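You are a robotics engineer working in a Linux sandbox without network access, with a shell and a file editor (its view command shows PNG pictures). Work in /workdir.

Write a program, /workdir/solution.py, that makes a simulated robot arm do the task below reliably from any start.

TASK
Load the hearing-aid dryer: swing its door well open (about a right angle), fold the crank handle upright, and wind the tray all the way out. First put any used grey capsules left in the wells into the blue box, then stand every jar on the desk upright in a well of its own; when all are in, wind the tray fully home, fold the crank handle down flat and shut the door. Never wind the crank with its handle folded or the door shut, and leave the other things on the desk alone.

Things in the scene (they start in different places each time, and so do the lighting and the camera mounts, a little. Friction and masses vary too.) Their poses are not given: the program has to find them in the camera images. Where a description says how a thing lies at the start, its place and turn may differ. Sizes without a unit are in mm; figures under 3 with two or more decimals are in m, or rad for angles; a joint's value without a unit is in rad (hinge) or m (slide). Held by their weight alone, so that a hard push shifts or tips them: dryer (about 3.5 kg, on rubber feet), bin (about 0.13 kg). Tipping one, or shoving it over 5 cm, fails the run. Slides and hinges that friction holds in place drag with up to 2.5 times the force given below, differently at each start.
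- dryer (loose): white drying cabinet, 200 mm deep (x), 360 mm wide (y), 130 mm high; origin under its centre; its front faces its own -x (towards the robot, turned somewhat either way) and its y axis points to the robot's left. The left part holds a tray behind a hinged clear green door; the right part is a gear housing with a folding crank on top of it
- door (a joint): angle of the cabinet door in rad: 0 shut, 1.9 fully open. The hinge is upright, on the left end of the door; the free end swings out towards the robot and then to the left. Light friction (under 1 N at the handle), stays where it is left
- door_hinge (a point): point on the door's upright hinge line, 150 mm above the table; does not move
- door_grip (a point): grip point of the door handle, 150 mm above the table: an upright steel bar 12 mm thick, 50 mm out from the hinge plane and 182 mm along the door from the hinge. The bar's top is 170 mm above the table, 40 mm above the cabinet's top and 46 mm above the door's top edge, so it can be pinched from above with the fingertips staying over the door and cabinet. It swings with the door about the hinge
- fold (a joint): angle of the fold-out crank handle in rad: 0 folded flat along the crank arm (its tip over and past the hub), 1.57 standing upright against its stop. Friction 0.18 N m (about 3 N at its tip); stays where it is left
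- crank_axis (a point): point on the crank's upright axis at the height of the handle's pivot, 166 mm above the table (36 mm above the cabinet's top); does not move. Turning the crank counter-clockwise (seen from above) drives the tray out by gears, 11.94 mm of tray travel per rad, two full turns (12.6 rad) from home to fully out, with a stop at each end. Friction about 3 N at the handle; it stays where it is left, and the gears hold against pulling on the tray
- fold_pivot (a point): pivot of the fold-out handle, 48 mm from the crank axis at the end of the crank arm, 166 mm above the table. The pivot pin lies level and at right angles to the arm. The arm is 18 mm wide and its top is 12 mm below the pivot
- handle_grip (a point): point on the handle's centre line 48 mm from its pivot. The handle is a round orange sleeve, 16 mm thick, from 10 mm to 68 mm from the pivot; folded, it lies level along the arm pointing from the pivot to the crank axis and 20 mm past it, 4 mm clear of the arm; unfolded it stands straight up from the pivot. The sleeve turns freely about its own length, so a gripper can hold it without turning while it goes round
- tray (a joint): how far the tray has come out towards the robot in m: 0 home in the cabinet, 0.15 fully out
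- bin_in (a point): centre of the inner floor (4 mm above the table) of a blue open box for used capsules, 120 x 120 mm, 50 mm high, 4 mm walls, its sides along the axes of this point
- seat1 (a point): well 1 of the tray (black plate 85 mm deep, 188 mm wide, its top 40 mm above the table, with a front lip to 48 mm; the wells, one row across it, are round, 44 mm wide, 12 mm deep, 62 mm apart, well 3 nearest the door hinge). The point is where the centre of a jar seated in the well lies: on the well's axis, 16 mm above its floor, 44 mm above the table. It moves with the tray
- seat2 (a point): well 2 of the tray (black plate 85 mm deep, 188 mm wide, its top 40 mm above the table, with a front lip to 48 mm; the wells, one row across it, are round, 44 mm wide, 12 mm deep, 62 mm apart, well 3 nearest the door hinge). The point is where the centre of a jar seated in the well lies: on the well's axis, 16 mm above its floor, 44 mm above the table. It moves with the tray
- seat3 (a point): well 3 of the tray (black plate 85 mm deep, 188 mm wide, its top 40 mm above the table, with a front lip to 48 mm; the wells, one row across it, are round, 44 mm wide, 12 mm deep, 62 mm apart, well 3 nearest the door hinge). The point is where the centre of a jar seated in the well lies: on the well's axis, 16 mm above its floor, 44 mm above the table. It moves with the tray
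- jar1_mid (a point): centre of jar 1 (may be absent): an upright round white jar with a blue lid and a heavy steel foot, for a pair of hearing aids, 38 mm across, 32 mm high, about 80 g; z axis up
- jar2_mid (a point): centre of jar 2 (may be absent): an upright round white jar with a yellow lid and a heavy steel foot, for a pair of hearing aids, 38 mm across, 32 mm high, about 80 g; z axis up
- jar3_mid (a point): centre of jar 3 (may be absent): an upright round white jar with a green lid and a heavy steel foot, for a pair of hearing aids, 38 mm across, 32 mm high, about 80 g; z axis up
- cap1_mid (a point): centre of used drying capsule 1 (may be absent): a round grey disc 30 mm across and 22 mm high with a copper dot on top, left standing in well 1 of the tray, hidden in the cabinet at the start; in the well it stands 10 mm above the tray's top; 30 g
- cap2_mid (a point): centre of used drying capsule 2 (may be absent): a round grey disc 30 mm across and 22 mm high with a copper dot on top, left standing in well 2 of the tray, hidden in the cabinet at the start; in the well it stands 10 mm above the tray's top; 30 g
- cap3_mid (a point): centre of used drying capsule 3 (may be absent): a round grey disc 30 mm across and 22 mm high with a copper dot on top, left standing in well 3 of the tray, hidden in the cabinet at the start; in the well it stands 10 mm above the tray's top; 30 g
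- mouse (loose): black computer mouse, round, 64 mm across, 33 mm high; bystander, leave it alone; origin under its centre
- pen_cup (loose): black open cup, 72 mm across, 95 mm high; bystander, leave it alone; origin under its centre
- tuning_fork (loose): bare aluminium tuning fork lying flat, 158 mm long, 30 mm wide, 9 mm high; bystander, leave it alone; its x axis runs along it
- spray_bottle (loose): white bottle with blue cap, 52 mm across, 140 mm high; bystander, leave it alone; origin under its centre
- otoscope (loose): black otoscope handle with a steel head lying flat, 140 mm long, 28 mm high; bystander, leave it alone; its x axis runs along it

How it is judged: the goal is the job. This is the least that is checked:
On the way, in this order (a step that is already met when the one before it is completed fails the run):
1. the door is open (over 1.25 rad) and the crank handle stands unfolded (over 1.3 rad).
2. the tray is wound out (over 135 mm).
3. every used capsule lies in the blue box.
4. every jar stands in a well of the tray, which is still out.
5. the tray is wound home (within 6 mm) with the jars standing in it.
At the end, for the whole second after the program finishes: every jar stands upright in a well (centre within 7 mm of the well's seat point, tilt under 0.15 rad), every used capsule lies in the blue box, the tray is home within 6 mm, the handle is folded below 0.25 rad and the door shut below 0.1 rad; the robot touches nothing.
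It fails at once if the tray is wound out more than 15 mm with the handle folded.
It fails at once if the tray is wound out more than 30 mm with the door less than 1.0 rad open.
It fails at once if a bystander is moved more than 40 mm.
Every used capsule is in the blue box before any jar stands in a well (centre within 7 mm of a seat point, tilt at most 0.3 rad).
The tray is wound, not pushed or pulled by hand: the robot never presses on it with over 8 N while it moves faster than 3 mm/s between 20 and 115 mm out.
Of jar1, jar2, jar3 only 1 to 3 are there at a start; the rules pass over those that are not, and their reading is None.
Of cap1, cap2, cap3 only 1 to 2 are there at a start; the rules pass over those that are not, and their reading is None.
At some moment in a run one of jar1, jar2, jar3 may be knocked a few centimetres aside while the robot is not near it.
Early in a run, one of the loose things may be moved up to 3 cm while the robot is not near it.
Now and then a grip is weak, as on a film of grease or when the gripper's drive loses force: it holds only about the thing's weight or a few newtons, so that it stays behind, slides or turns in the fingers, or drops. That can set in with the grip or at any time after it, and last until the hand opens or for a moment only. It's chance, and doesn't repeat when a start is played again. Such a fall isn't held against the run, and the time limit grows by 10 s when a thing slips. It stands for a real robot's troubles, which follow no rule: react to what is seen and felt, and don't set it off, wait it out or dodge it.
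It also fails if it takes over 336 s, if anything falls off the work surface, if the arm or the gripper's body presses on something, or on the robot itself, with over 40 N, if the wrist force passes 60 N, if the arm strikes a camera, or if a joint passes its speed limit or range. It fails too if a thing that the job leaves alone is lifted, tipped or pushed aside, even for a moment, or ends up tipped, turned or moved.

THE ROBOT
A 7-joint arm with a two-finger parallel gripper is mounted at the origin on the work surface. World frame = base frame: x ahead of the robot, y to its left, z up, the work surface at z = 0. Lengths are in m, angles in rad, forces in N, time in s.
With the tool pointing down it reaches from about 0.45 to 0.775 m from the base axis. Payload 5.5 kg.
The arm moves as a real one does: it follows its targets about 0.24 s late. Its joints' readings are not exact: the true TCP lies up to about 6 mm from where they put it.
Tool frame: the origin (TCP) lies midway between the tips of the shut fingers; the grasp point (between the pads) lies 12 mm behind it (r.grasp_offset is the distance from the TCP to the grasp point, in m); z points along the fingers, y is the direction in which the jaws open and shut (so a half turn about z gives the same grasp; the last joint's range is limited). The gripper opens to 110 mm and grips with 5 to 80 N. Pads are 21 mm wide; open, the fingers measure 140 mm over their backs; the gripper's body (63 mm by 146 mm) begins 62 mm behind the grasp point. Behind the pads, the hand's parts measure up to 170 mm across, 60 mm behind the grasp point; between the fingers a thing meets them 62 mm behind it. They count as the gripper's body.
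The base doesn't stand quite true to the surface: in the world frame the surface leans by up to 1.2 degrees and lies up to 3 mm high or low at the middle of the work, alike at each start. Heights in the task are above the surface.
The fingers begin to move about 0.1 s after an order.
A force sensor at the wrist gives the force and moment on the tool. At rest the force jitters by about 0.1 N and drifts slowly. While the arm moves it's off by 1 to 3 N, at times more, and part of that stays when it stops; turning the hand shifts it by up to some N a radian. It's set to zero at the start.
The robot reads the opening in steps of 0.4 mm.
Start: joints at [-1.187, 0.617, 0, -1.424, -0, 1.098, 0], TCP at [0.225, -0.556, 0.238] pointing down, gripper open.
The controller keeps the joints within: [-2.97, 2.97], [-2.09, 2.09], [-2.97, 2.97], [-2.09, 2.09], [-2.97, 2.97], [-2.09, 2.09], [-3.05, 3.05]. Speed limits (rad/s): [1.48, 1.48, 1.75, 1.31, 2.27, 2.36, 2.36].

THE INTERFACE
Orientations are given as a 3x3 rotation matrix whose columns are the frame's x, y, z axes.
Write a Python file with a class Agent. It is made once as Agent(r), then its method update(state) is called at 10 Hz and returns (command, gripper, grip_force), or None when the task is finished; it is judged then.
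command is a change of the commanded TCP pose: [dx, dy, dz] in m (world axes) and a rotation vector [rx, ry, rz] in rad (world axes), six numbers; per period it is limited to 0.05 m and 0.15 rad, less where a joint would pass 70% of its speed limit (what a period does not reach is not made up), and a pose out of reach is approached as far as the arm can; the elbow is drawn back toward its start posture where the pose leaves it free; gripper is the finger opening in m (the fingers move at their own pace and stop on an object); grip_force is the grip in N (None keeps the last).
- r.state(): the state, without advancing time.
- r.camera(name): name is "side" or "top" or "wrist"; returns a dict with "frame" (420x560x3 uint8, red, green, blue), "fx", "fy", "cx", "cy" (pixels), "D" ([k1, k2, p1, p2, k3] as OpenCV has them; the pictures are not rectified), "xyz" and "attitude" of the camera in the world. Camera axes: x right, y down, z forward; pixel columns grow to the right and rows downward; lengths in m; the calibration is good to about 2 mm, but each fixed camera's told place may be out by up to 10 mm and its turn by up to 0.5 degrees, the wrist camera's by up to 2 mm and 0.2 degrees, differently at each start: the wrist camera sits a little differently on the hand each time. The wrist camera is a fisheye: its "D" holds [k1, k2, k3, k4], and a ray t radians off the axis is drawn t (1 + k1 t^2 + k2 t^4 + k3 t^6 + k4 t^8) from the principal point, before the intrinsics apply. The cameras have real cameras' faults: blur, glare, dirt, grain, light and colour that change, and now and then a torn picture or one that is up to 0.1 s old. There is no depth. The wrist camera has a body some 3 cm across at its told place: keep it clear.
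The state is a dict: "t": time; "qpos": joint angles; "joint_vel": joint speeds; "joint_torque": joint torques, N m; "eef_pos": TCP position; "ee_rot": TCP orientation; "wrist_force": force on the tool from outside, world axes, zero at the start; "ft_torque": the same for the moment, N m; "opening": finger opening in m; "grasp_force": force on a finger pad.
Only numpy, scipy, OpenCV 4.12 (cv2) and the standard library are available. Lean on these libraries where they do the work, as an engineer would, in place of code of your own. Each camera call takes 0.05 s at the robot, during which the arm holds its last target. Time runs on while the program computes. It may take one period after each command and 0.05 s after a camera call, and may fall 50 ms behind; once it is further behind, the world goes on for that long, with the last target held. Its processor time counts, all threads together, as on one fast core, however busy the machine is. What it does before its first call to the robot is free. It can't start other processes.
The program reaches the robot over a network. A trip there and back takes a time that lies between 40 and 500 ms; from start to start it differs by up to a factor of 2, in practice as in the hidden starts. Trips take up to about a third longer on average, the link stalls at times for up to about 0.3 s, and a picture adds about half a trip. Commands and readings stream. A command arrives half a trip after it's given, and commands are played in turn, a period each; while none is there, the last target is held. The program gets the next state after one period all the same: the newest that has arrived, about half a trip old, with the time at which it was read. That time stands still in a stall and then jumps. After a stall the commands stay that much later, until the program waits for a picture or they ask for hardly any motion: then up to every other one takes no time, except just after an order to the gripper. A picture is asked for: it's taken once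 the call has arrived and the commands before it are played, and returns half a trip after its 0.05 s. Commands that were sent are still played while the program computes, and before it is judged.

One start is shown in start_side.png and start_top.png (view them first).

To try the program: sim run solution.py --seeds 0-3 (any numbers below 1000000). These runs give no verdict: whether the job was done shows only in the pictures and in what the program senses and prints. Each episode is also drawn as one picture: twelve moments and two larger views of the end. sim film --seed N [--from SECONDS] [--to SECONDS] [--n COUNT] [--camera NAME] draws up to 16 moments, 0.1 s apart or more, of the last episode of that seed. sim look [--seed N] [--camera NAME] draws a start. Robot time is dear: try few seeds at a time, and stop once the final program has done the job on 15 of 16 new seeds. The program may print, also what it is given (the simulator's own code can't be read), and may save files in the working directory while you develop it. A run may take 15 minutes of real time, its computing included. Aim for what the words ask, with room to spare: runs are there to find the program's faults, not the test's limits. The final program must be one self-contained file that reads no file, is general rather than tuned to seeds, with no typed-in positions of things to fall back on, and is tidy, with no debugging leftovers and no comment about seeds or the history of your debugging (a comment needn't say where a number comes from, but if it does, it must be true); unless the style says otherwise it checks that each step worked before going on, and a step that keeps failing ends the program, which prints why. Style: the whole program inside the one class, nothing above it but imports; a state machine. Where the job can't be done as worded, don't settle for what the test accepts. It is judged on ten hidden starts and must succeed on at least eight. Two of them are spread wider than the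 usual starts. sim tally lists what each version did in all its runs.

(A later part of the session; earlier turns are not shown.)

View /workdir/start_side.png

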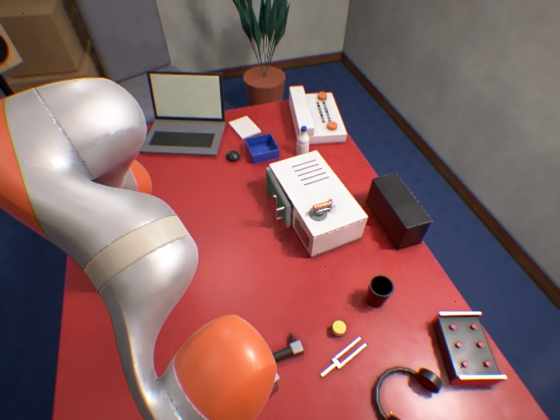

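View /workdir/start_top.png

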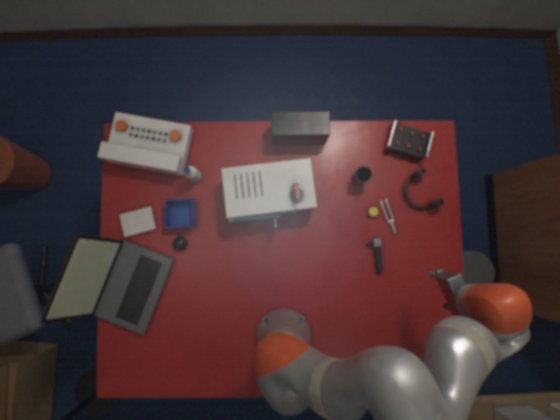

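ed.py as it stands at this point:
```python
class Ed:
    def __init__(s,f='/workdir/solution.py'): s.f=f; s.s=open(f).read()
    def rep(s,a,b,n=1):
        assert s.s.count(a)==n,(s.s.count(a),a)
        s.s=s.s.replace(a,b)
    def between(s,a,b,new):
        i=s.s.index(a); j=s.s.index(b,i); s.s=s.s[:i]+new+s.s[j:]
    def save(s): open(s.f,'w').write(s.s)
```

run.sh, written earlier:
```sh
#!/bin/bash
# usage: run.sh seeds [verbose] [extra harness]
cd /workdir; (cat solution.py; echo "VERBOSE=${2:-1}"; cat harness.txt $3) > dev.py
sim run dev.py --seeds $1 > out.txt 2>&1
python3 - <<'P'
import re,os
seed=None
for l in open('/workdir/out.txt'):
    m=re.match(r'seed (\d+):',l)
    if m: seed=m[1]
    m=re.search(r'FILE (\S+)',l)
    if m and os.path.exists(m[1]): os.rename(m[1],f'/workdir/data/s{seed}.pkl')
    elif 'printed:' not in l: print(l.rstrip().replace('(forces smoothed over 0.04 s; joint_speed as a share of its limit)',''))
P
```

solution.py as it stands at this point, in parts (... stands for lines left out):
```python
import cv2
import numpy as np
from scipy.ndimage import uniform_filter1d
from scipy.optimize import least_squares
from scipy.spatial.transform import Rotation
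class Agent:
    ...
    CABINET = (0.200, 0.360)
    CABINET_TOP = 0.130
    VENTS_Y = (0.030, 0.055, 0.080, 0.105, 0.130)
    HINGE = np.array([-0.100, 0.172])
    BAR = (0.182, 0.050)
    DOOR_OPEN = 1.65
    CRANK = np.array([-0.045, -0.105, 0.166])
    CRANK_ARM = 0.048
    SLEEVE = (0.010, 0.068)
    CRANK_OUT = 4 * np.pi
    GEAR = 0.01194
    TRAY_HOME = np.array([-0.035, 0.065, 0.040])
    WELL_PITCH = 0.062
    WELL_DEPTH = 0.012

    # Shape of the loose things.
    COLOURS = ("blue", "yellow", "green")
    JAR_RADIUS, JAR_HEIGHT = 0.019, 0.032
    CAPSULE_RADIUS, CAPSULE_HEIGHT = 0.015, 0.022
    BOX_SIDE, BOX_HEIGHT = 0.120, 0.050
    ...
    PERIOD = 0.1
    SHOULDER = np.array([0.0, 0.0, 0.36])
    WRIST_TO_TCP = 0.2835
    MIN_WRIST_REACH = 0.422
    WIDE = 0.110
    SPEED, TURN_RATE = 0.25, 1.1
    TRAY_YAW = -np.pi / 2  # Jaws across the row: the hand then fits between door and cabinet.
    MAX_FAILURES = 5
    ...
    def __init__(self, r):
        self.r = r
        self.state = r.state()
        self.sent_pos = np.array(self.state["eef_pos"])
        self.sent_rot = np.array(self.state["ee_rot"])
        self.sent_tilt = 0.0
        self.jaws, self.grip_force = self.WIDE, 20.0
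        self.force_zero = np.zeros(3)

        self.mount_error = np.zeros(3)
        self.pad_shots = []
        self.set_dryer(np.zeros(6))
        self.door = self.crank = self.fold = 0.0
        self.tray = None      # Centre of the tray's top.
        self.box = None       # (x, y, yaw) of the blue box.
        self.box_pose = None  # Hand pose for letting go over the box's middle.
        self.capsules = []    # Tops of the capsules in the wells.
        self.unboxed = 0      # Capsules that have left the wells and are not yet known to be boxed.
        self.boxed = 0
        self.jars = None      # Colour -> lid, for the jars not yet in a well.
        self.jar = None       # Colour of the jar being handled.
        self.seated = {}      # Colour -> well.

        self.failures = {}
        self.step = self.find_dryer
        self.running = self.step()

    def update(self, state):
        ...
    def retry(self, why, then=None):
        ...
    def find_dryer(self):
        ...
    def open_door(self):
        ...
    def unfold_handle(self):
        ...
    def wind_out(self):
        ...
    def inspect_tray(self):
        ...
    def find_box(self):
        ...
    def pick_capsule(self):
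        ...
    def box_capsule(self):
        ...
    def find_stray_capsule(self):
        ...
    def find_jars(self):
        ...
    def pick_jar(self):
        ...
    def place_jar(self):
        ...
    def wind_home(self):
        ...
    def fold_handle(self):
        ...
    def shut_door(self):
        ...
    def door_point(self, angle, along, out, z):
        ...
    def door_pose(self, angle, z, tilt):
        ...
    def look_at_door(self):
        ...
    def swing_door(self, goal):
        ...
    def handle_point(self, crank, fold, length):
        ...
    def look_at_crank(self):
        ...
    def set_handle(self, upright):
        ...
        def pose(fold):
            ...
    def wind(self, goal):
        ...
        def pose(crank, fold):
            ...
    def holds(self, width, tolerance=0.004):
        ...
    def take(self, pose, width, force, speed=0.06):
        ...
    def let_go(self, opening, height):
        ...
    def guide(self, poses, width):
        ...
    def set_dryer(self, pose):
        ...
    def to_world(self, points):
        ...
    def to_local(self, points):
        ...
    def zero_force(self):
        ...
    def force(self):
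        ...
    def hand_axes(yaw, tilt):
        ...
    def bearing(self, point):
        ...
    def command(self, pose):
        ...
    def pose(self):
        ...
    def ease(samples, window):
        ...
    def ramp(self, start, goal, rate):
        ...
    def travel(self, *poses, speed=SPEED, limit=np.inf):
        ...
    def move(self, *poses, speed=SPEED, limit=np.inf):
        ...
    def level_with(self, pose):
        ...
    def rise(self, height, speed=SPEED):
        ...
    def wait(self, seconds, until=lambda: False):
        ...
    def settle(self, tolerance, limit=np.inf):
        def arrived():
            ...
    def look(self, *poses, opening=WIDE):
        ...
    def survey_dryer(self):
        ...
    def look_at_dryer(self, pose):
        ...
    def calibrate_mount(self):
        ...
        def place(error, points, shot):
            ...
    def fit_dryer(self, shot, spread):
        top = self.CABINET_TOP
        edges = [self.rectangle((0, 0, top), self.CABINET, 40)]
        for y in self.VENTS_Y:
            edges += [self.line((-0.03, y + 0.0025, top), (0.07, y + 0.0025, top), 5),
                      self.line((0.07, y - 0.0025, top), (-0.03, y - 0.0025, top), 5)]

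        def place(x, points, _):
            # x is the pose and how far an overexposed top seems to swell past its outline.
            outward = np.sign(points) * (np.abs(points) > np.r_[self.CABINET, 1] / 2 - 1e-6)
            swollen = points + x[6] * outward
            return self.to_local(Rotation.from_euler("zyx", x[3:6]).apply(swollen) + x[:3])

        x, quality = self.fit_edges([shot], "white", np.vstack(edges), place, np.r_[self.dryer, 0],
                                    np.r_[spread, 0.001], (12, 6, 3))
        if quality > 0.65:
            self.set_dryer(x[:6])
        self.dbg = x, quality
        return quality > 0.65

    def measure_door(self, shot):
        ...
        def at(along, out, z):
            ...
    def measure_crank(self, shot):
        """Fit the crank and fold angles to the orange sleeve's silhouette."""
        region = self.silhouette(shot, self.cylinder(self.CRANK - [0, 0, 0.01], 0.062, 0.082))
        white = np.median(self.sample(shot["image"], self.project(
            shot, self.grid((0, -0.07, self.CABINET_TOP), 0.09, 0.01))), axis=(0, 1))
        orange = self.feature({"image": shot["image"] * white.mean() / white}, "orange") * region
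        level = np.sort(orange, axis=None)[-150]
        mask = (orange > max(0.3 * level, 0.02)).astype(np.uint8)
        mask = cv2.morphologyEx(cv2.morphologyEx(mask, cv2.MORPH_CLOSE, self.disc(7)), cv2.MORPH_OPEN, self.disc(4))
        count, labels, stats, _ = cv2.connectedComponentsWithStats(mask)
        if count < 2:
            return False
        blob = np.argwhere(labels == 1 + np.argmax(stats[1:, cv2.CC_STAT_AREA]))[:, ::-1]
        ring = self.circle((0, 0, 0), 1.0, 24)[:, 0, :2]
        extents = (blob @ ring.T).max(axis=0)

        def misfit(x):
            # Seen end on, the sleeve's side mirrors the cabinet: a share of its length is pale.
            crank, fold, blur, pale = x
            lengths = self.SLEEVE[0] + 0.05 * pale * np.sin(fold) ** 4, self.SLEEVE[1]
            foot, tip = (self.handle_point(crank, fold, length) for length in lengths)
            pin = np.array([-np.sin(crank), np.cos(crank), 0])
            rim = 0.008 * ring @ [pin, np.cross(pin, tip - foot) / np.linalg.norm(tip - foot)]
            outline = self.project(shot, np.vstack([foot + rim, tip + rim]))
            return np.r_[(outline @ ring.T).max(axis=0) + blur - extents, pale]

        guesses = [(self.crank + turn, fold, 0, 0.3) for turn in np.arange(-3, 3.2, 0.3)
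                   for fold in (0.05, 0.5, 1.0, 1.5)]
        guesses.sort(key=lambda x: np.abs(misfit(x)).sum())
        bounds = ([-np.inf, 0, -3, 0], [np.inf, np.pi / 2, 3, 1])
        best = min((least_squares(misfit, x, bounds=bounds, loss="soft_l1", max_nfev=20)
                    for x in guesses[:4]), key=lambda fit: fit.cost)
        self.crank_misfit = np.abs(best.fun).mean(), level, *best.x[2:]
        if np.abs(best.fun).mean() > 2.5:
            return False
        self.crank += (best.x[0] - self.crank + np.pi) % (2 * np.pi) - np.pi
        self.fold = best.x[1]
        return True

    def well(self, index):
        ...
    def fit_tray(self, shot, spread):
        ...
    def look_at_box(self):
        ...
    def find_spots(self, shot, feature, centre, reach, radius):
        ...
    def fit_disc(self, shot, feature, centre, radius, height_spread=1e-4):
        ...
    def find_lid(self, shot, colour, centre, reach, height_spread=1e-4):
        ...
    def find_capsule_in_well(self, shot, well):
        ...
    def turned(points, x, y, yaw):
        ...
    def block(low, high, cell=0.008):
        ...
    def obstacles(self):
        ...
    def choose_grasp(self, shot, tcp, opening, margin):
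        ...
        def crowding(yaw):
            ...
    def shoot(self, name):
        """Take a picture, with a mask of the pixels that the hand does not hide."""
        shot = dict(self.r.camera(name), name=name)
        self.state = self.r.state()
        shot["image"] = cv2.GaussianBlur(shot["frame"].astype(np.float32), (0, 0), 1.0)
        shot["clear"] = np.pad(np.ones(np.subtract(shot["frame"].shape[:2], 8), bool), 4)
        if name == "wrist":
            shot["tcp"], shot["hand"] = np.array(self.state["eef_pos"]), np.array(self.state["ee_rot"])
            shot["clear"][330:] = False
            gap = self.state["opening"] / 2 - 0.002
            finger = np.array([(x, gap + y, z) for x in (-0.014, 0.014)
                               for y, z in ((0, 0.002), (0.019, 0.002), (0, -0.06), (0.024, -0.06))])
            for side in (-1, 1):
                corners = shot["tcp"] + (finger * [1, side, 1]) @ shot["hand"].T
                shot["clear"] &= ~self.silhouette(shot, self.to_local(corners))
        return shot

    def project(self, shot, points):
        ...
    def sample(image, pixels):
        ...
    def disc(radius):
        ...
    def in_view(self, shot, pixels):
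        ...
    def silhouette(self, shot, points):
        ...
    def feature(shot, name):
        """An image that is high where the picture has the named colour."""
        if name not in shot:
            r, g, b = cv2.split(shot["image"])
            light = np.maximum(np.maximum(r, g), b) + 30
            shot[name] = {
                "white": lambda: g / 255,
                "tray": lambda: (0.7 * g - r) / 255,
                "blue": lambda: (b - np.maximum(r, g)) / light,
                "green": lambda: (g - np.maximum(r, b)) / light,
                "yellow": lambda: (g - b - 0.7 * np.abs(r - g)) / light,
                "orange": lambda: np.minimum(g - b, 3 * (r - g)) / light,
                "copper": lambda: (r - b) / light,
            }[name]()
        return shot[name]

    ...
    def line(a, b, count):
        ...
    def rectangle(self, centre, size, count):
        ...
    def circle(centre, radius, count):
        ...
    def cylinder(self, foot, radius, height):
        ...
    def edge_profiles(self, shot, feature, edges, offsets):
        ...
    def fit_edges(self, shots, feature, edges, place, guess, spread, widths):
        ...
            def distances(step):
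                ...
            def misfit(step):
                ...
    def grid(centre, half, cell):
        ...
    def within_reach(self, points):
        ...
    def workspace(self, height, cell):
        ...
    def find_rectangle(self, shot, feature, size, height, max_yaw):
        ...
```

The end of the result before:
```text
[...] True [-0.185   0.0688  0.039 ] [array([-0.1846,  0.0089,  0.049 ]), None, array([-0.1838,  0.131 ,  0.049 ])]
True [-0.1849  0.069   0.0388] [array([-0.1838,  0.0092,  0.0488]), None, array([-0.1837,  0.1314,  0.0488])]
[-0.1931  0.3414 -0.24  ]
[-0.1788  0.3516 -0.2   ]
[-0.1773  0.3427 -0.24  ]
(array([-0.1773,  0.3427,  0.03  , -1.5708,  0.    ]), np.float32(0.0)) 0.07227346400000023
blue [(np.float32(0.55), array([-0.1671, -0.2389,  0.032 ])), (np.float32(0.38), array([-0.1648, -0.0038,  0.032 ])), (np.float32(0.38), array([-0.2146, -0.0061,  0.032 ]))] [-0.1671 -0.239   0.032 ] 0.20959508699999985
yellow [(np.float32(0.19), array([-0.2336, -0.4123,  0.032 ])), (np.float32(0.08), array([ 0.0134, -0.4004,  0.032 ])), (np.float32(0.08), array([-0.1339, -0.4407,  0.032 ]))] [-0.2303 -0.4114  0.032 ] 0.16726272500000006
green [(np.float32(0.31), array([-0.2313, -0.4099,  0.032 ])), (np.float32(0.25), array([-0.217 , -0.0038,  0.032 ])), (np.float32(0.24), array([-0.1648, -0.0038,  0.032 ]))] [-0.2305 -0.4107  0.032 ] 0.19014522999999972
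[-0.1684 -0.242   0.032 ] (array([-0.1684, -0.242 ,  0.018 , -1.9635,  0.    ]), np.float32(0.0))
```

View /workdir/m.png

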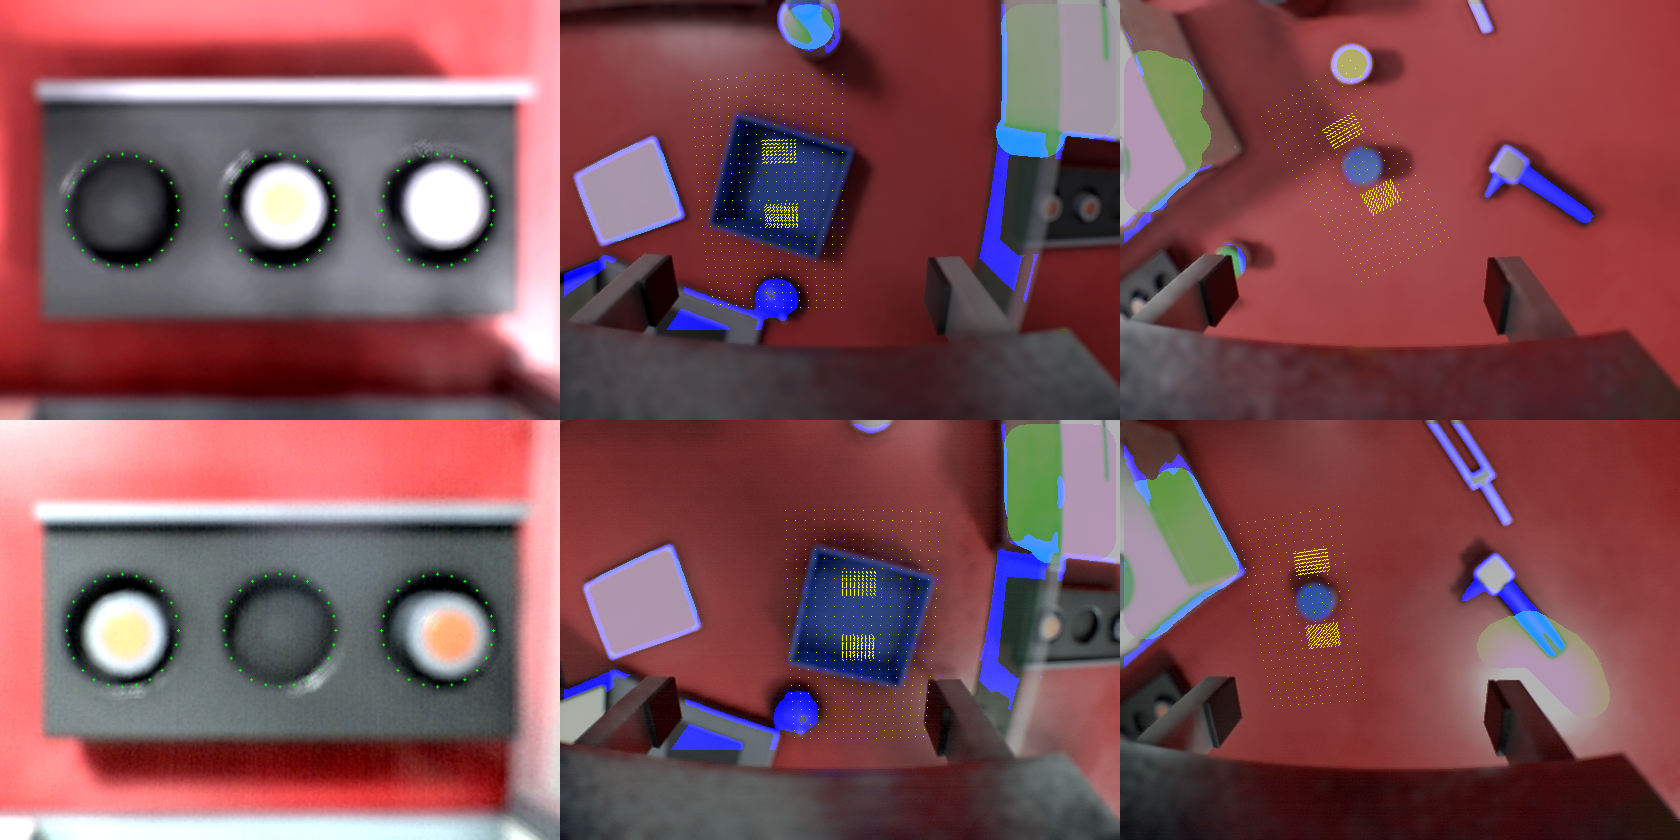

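```bash
cd /workdir; python3 - <<'E'
from ed import Ed
e=Ed()
e.between('''            light = np.maximum''','''        return shot[name]''','''            if name == "white":
                shot[name] = g / 255
            elif name == "grey":
                shot[name] = np.log(np.minimum(r, g) + 20)
            elif name == "tray":
                shot[name] = (0.7 * g - r) / 255
            else:
                excess = {"blue": b - np.maximum(r, g), "green": g - np.maximum(r, b),
                          "yellow": g - b - 0.7 * np.abs(r - g), "copper": r - b,
                          "orange": np.minimum(g - b, 3 * (r - g))}[name]
                shot[name] = np.maximum(excess, 0) / (np.maximum(np.maximum(r, g), b) + 30)
''')
e.between('''        white = np.median(self.sample''','''        level = np.sort''','''        orange = self.feature(shot, "orange") * region
''')
e.rep('''        if quality > 0.65:
            self.set_dryer(x[:6])
        self.dbg = x, quality
        return quality > 0.65
''','''        if quality < 0.65:
            return False
        self.set_dryer(x[:6])
        # The top also serves as the wrist camera's white card.
        card = self.sample(shot["image"], self.project(shot, self.grid((0, 0, top), 0.09, 0.01)))
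        white = np.median(card, axis=(0, 1)) + 1
        shot["image"] *= white[1] / white
        self.white_balance *= white[1] / white
        return True
''')
e.rep('''        self.pad_shots = []
''','''        self.white_balance = np.ones(3, np.float32)
        self.pad_shots = []
''')
e.rep('''            shot["clear"][330:] = False
''','''            shot["image"] *= self.white_balance
            shot["clear"][330:] = False
''')
e.rep("0.065, 0.040])","0.067, 0.040])")
e.save()
e=Ed('harness.txt'); e.rep("'mount_error',","'mount_error','white_balance',"); e.save()
E
cat > touch.txt <<'E'
_B2=Agent
class Agent(_B2):
    def take(s,pose,width,*a,**k):
        if abs(width-.03)<1e-4 and not hasattr(s,'_t'):
            s._t=1
            yield from s.move(pose+[0,0,.004,0,0]); yield from s.wait(.5); s.zero_force()
            for d in np.arange(.002,-.007,-.001):
                yield s.command(pose+[0,0,d,0,0]); yield from s.wait(1.0)
                s._p('touch',round((pose[2]+d)*1e3,1),round(s.to_local(s.state['eef_pos'])[2]*1e3,1),s.force().round(1))
                if np.linalg.norm(s.force())>4: break
            yield from s.move(pose+[0,0,.004,0,0]); yield from s.wait(.5)
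        return (yield from super().take(pose,width,*a,**k))
E
./run.sh 3,0 1 touch.txt
```

```text
seed 3: ran (65.46 s, 0.69 s of it while the program computed)
  peaks : {'wrist_N': 13.37, 'joint_speed': 0.45}
       [1] 0.3 -> find_dryer
       [2] 7.9 fit None [-0.0001 -0.0001  0.0011] 0.98
       [2] 7.9 fit white [ 0.654  -0.0085  0.0019 -0.0498 -0.0026  0.0058 -0.    ] 1.0
       [2] 7.9 -> open_door
       [3] 13.6 fit white [ 0.6539 -0.0096  0.0021 -0.0514 -0.0026  0.0058  0.0006] 1.0
       [3] 13.6 door 0.0 -> 0.012
       [3] 17.6 take None 0.0115 12.0 [-0.2 -0.2  0.9]
       [3] 23.0 guide (None, 42) min [-10.3  -7.5  -1.6] max [1.6 2.8 5.1] end [-0.9  0.8 -1.5] open 0.0115 0.0115
       [3] 24.2 -> unfold_handle
       [4] 27.7 fit white [ 0.6544 -0.0079  0.0023 -0.0499 -0.0026  0.006  -0.    ] 1.0
       [4] 27.7 crank True -0.014 0.016 [ 0.4939  0.1836 -1.0623  0.    ]
       [4] 31.3 take None 0.0154 12.0 [-0.2  1.3  0.5]
       [4] 35.5 guide (None, 38) min [-9.7  0.3 -9.2] max [3.1 3.  8.1] end [-7.8  3.   7.2] open 0.0150 0.0154
       [5] 38.1 fit white [ 0.6545 -0.0081  0.0023 -0.0499 -0.0026  0.0063 -0.0001] 1.0
       [5] 38.1 crank True 0.002 1.507 [ 0.7206  0.1749 -0.9085  0.1669]
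       [5] 38.1 -> wind_out
       [5] 41.6 take None 0.0154 35.0 [0.1 1.9 0.8]
       [5] 56.4 guide (None, 145) min [-12.3  -6.7  -4.5] max [3.9 3.6 3.4] end [-0.7 -3.   1.3] open 0.0154 0.0154
       [6] 59.0 fit white [ 0.6548 -0.0077  0.002  -0.0494 -0.0026  0.0065  0.0002] 1.0
       [6] 59.0 crank True 12.559 1.549 [ 0.5014  0.184  -0.9615  0.3656]
       [7] 59.2 -> find_box
    Traceback (most recent call last):
      File "/workdir/dev.py", line 967, in update
        try: out=super().update(st)
                 ~~~~~~~~~~~~~~^^^^
      File "/workdir/dev.py", line 84, in update
        return next(self.running), self.jaws, self.grip_force
               ~~~~^^^^^^^^^^^^^^
      File "/workdir/dev.py", line 162, in find_box
        self.box_pose, crowding = self.choose_grasp(shot, np.r_[self.box[:2], 0.03], 0.045, 0.03)
                                  ~~~~~~~~~~~~~~~~~^^^^^^^^^^^^^^^^^^^^^^^^^^^^^^^^^^^^^^^^^^^^^^
      File "/workdir/dev.py", line 961, in choose_grasp
        o=super().choose_grasp(*a,**k); s._p('grasp',o); return o
      File "/workdir/dev.py", line 724, in choose_grasp
        self.tray + self.block((-0.054, -0.1, -0.03), (0.048, 0.1, 0.02), 1))
        ~~~~~~~~~~^~~~~~~~~~~~~~~~~~~~~~~~~~~~~~~~~~~~~~~~~~~~~~~~~~~~~~~~~~
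    TypeError: unsupported operand type(s) for +: 'NoneType' and 'float'
seed 0: ran (66.2 s, 0.71 s of it while the program computed)
  peaks : {'wrist_N': 13.91, 'joint_speed': 0.5}
       [1] 0.3 -> find_dryer
       [2] 8.0 fit None [-0.0013  0.0004  0.0009] 0.96
       [2] 8.0 fit white [0.6456 0.0228 0.0029 0.0626 0.0038 0.0083 0.0011] 0.98
       [2] 8.0 -> open_door
       [3] 13.5 fit white [0.6448 0.0218 0.0033 0.061  0.0038 0.0083 0.0012] 1.0
       [3] 13.5 door 0.0 -> 0.0
       [3] 17.5 take None 0.0115 12.0 [-0.8 -0.1  1.2]
       [3] 22.4 guide (None, 42) min [-8.8 -3.3 -8.6] max [1.2 6.6 2.2] end [-0.1  5.2 -2.3] open 0.0115 0.0115
       [3] 23.6 -> unfold_handle
       [4] 28.0 fit white [0.6458 0.0237 0.0033 0.0633 0.0039 0.0085 0.001 ] 0.84
       [4] 28.0 crank True -0.043 0.027 [ 1.0728  0.2466 -2.5892  0.0002]
       [4] 32.2 take None 0.0154 12.0 [-0.3 -1.8  0.2]
       [4] 36.5 guide (None, 38) min [-13.5  -1.9  -5.4] max [0.4 5.9 1.1] end [-13.5   5.1   1.1] open 0.0154 0.0154
       [5] 39.0 fit white [0.6471 0.0232 0.0037 0.0669 0.0039 0.0087 0.001 ] 0.8
       [5] 39.0 crank True -0.006 1.554 [ 0.4306  0.2477 -1.522   0.9458]
       [5] 39.0 -> wind_out
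       [5] 42.3 take None 0.0154 35.0 [-0.1  1.5  1.2]
       [5] 57.2 guide (None, 146) min [-6.7 -4.3 -5.6] max [4.1 5.3 4.1] end [ 1.9 -2.8  1. ] open 0.0154 0.0154
       [6] 59.7 fit white [0.6472 0.0232 0.0034 0.0661 0.004  0.0089 0.0008] 0.85
       [6] 59.7 crank True 12.557 1.549 [ 0.351   0.2324 -1.2904  0.9373]
       [7] 59.9 -> find_box
    Traceback (most recent call last):
      File "/workdir/dev.py", line 967, in update
        try: out=super().update(st)
                 ~~~~~~~~~~~~~~^^^^
      File "/workdir/dev.py", line 84, in update
        return next(self.running), self.jaws, self.grip_force
               ~~~~^^^^^^^^^^^^^^
      File "/workdir/dev.py", line 162, in find_box
        self.box_pose, crowding = self.choose_grasp(shot, np.r_[self.box[:2], 0.03], 0.045, 0.03)
                                  ~~~~~~~~~~~~~~~~~^^^^^^^^^^^^^^^^^^^^^^^^^^^^^^^^^^^^^^^^^^^^^^
      File "/workdir/dev.py", line 961, in choose_grasp
        o=super().choose_grasp(*a,**k); s._p('grasp',o); return o
      File "/workdir/dev.py", line 724, in choose_grasp
        self.tray + self.block((-0.054, -0.1, -0.03), (0.048, 0.1, 0.02), 1))
        ~~~~~~~~~~^~~~~~~~~~~~~~~~~~~~~~~~~~~~~~~~~~~~~~~~~~~~~~~~~~~~~~~~~~
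    TypeError: unsupported operand type(s) for +: 'NoneType' and 'float'
seed 0 drawn, picture: /workdir/pics/film_9_0.png
seed 3 drawn, picture: /workdir/pics/film_9_3.png
2 run
```

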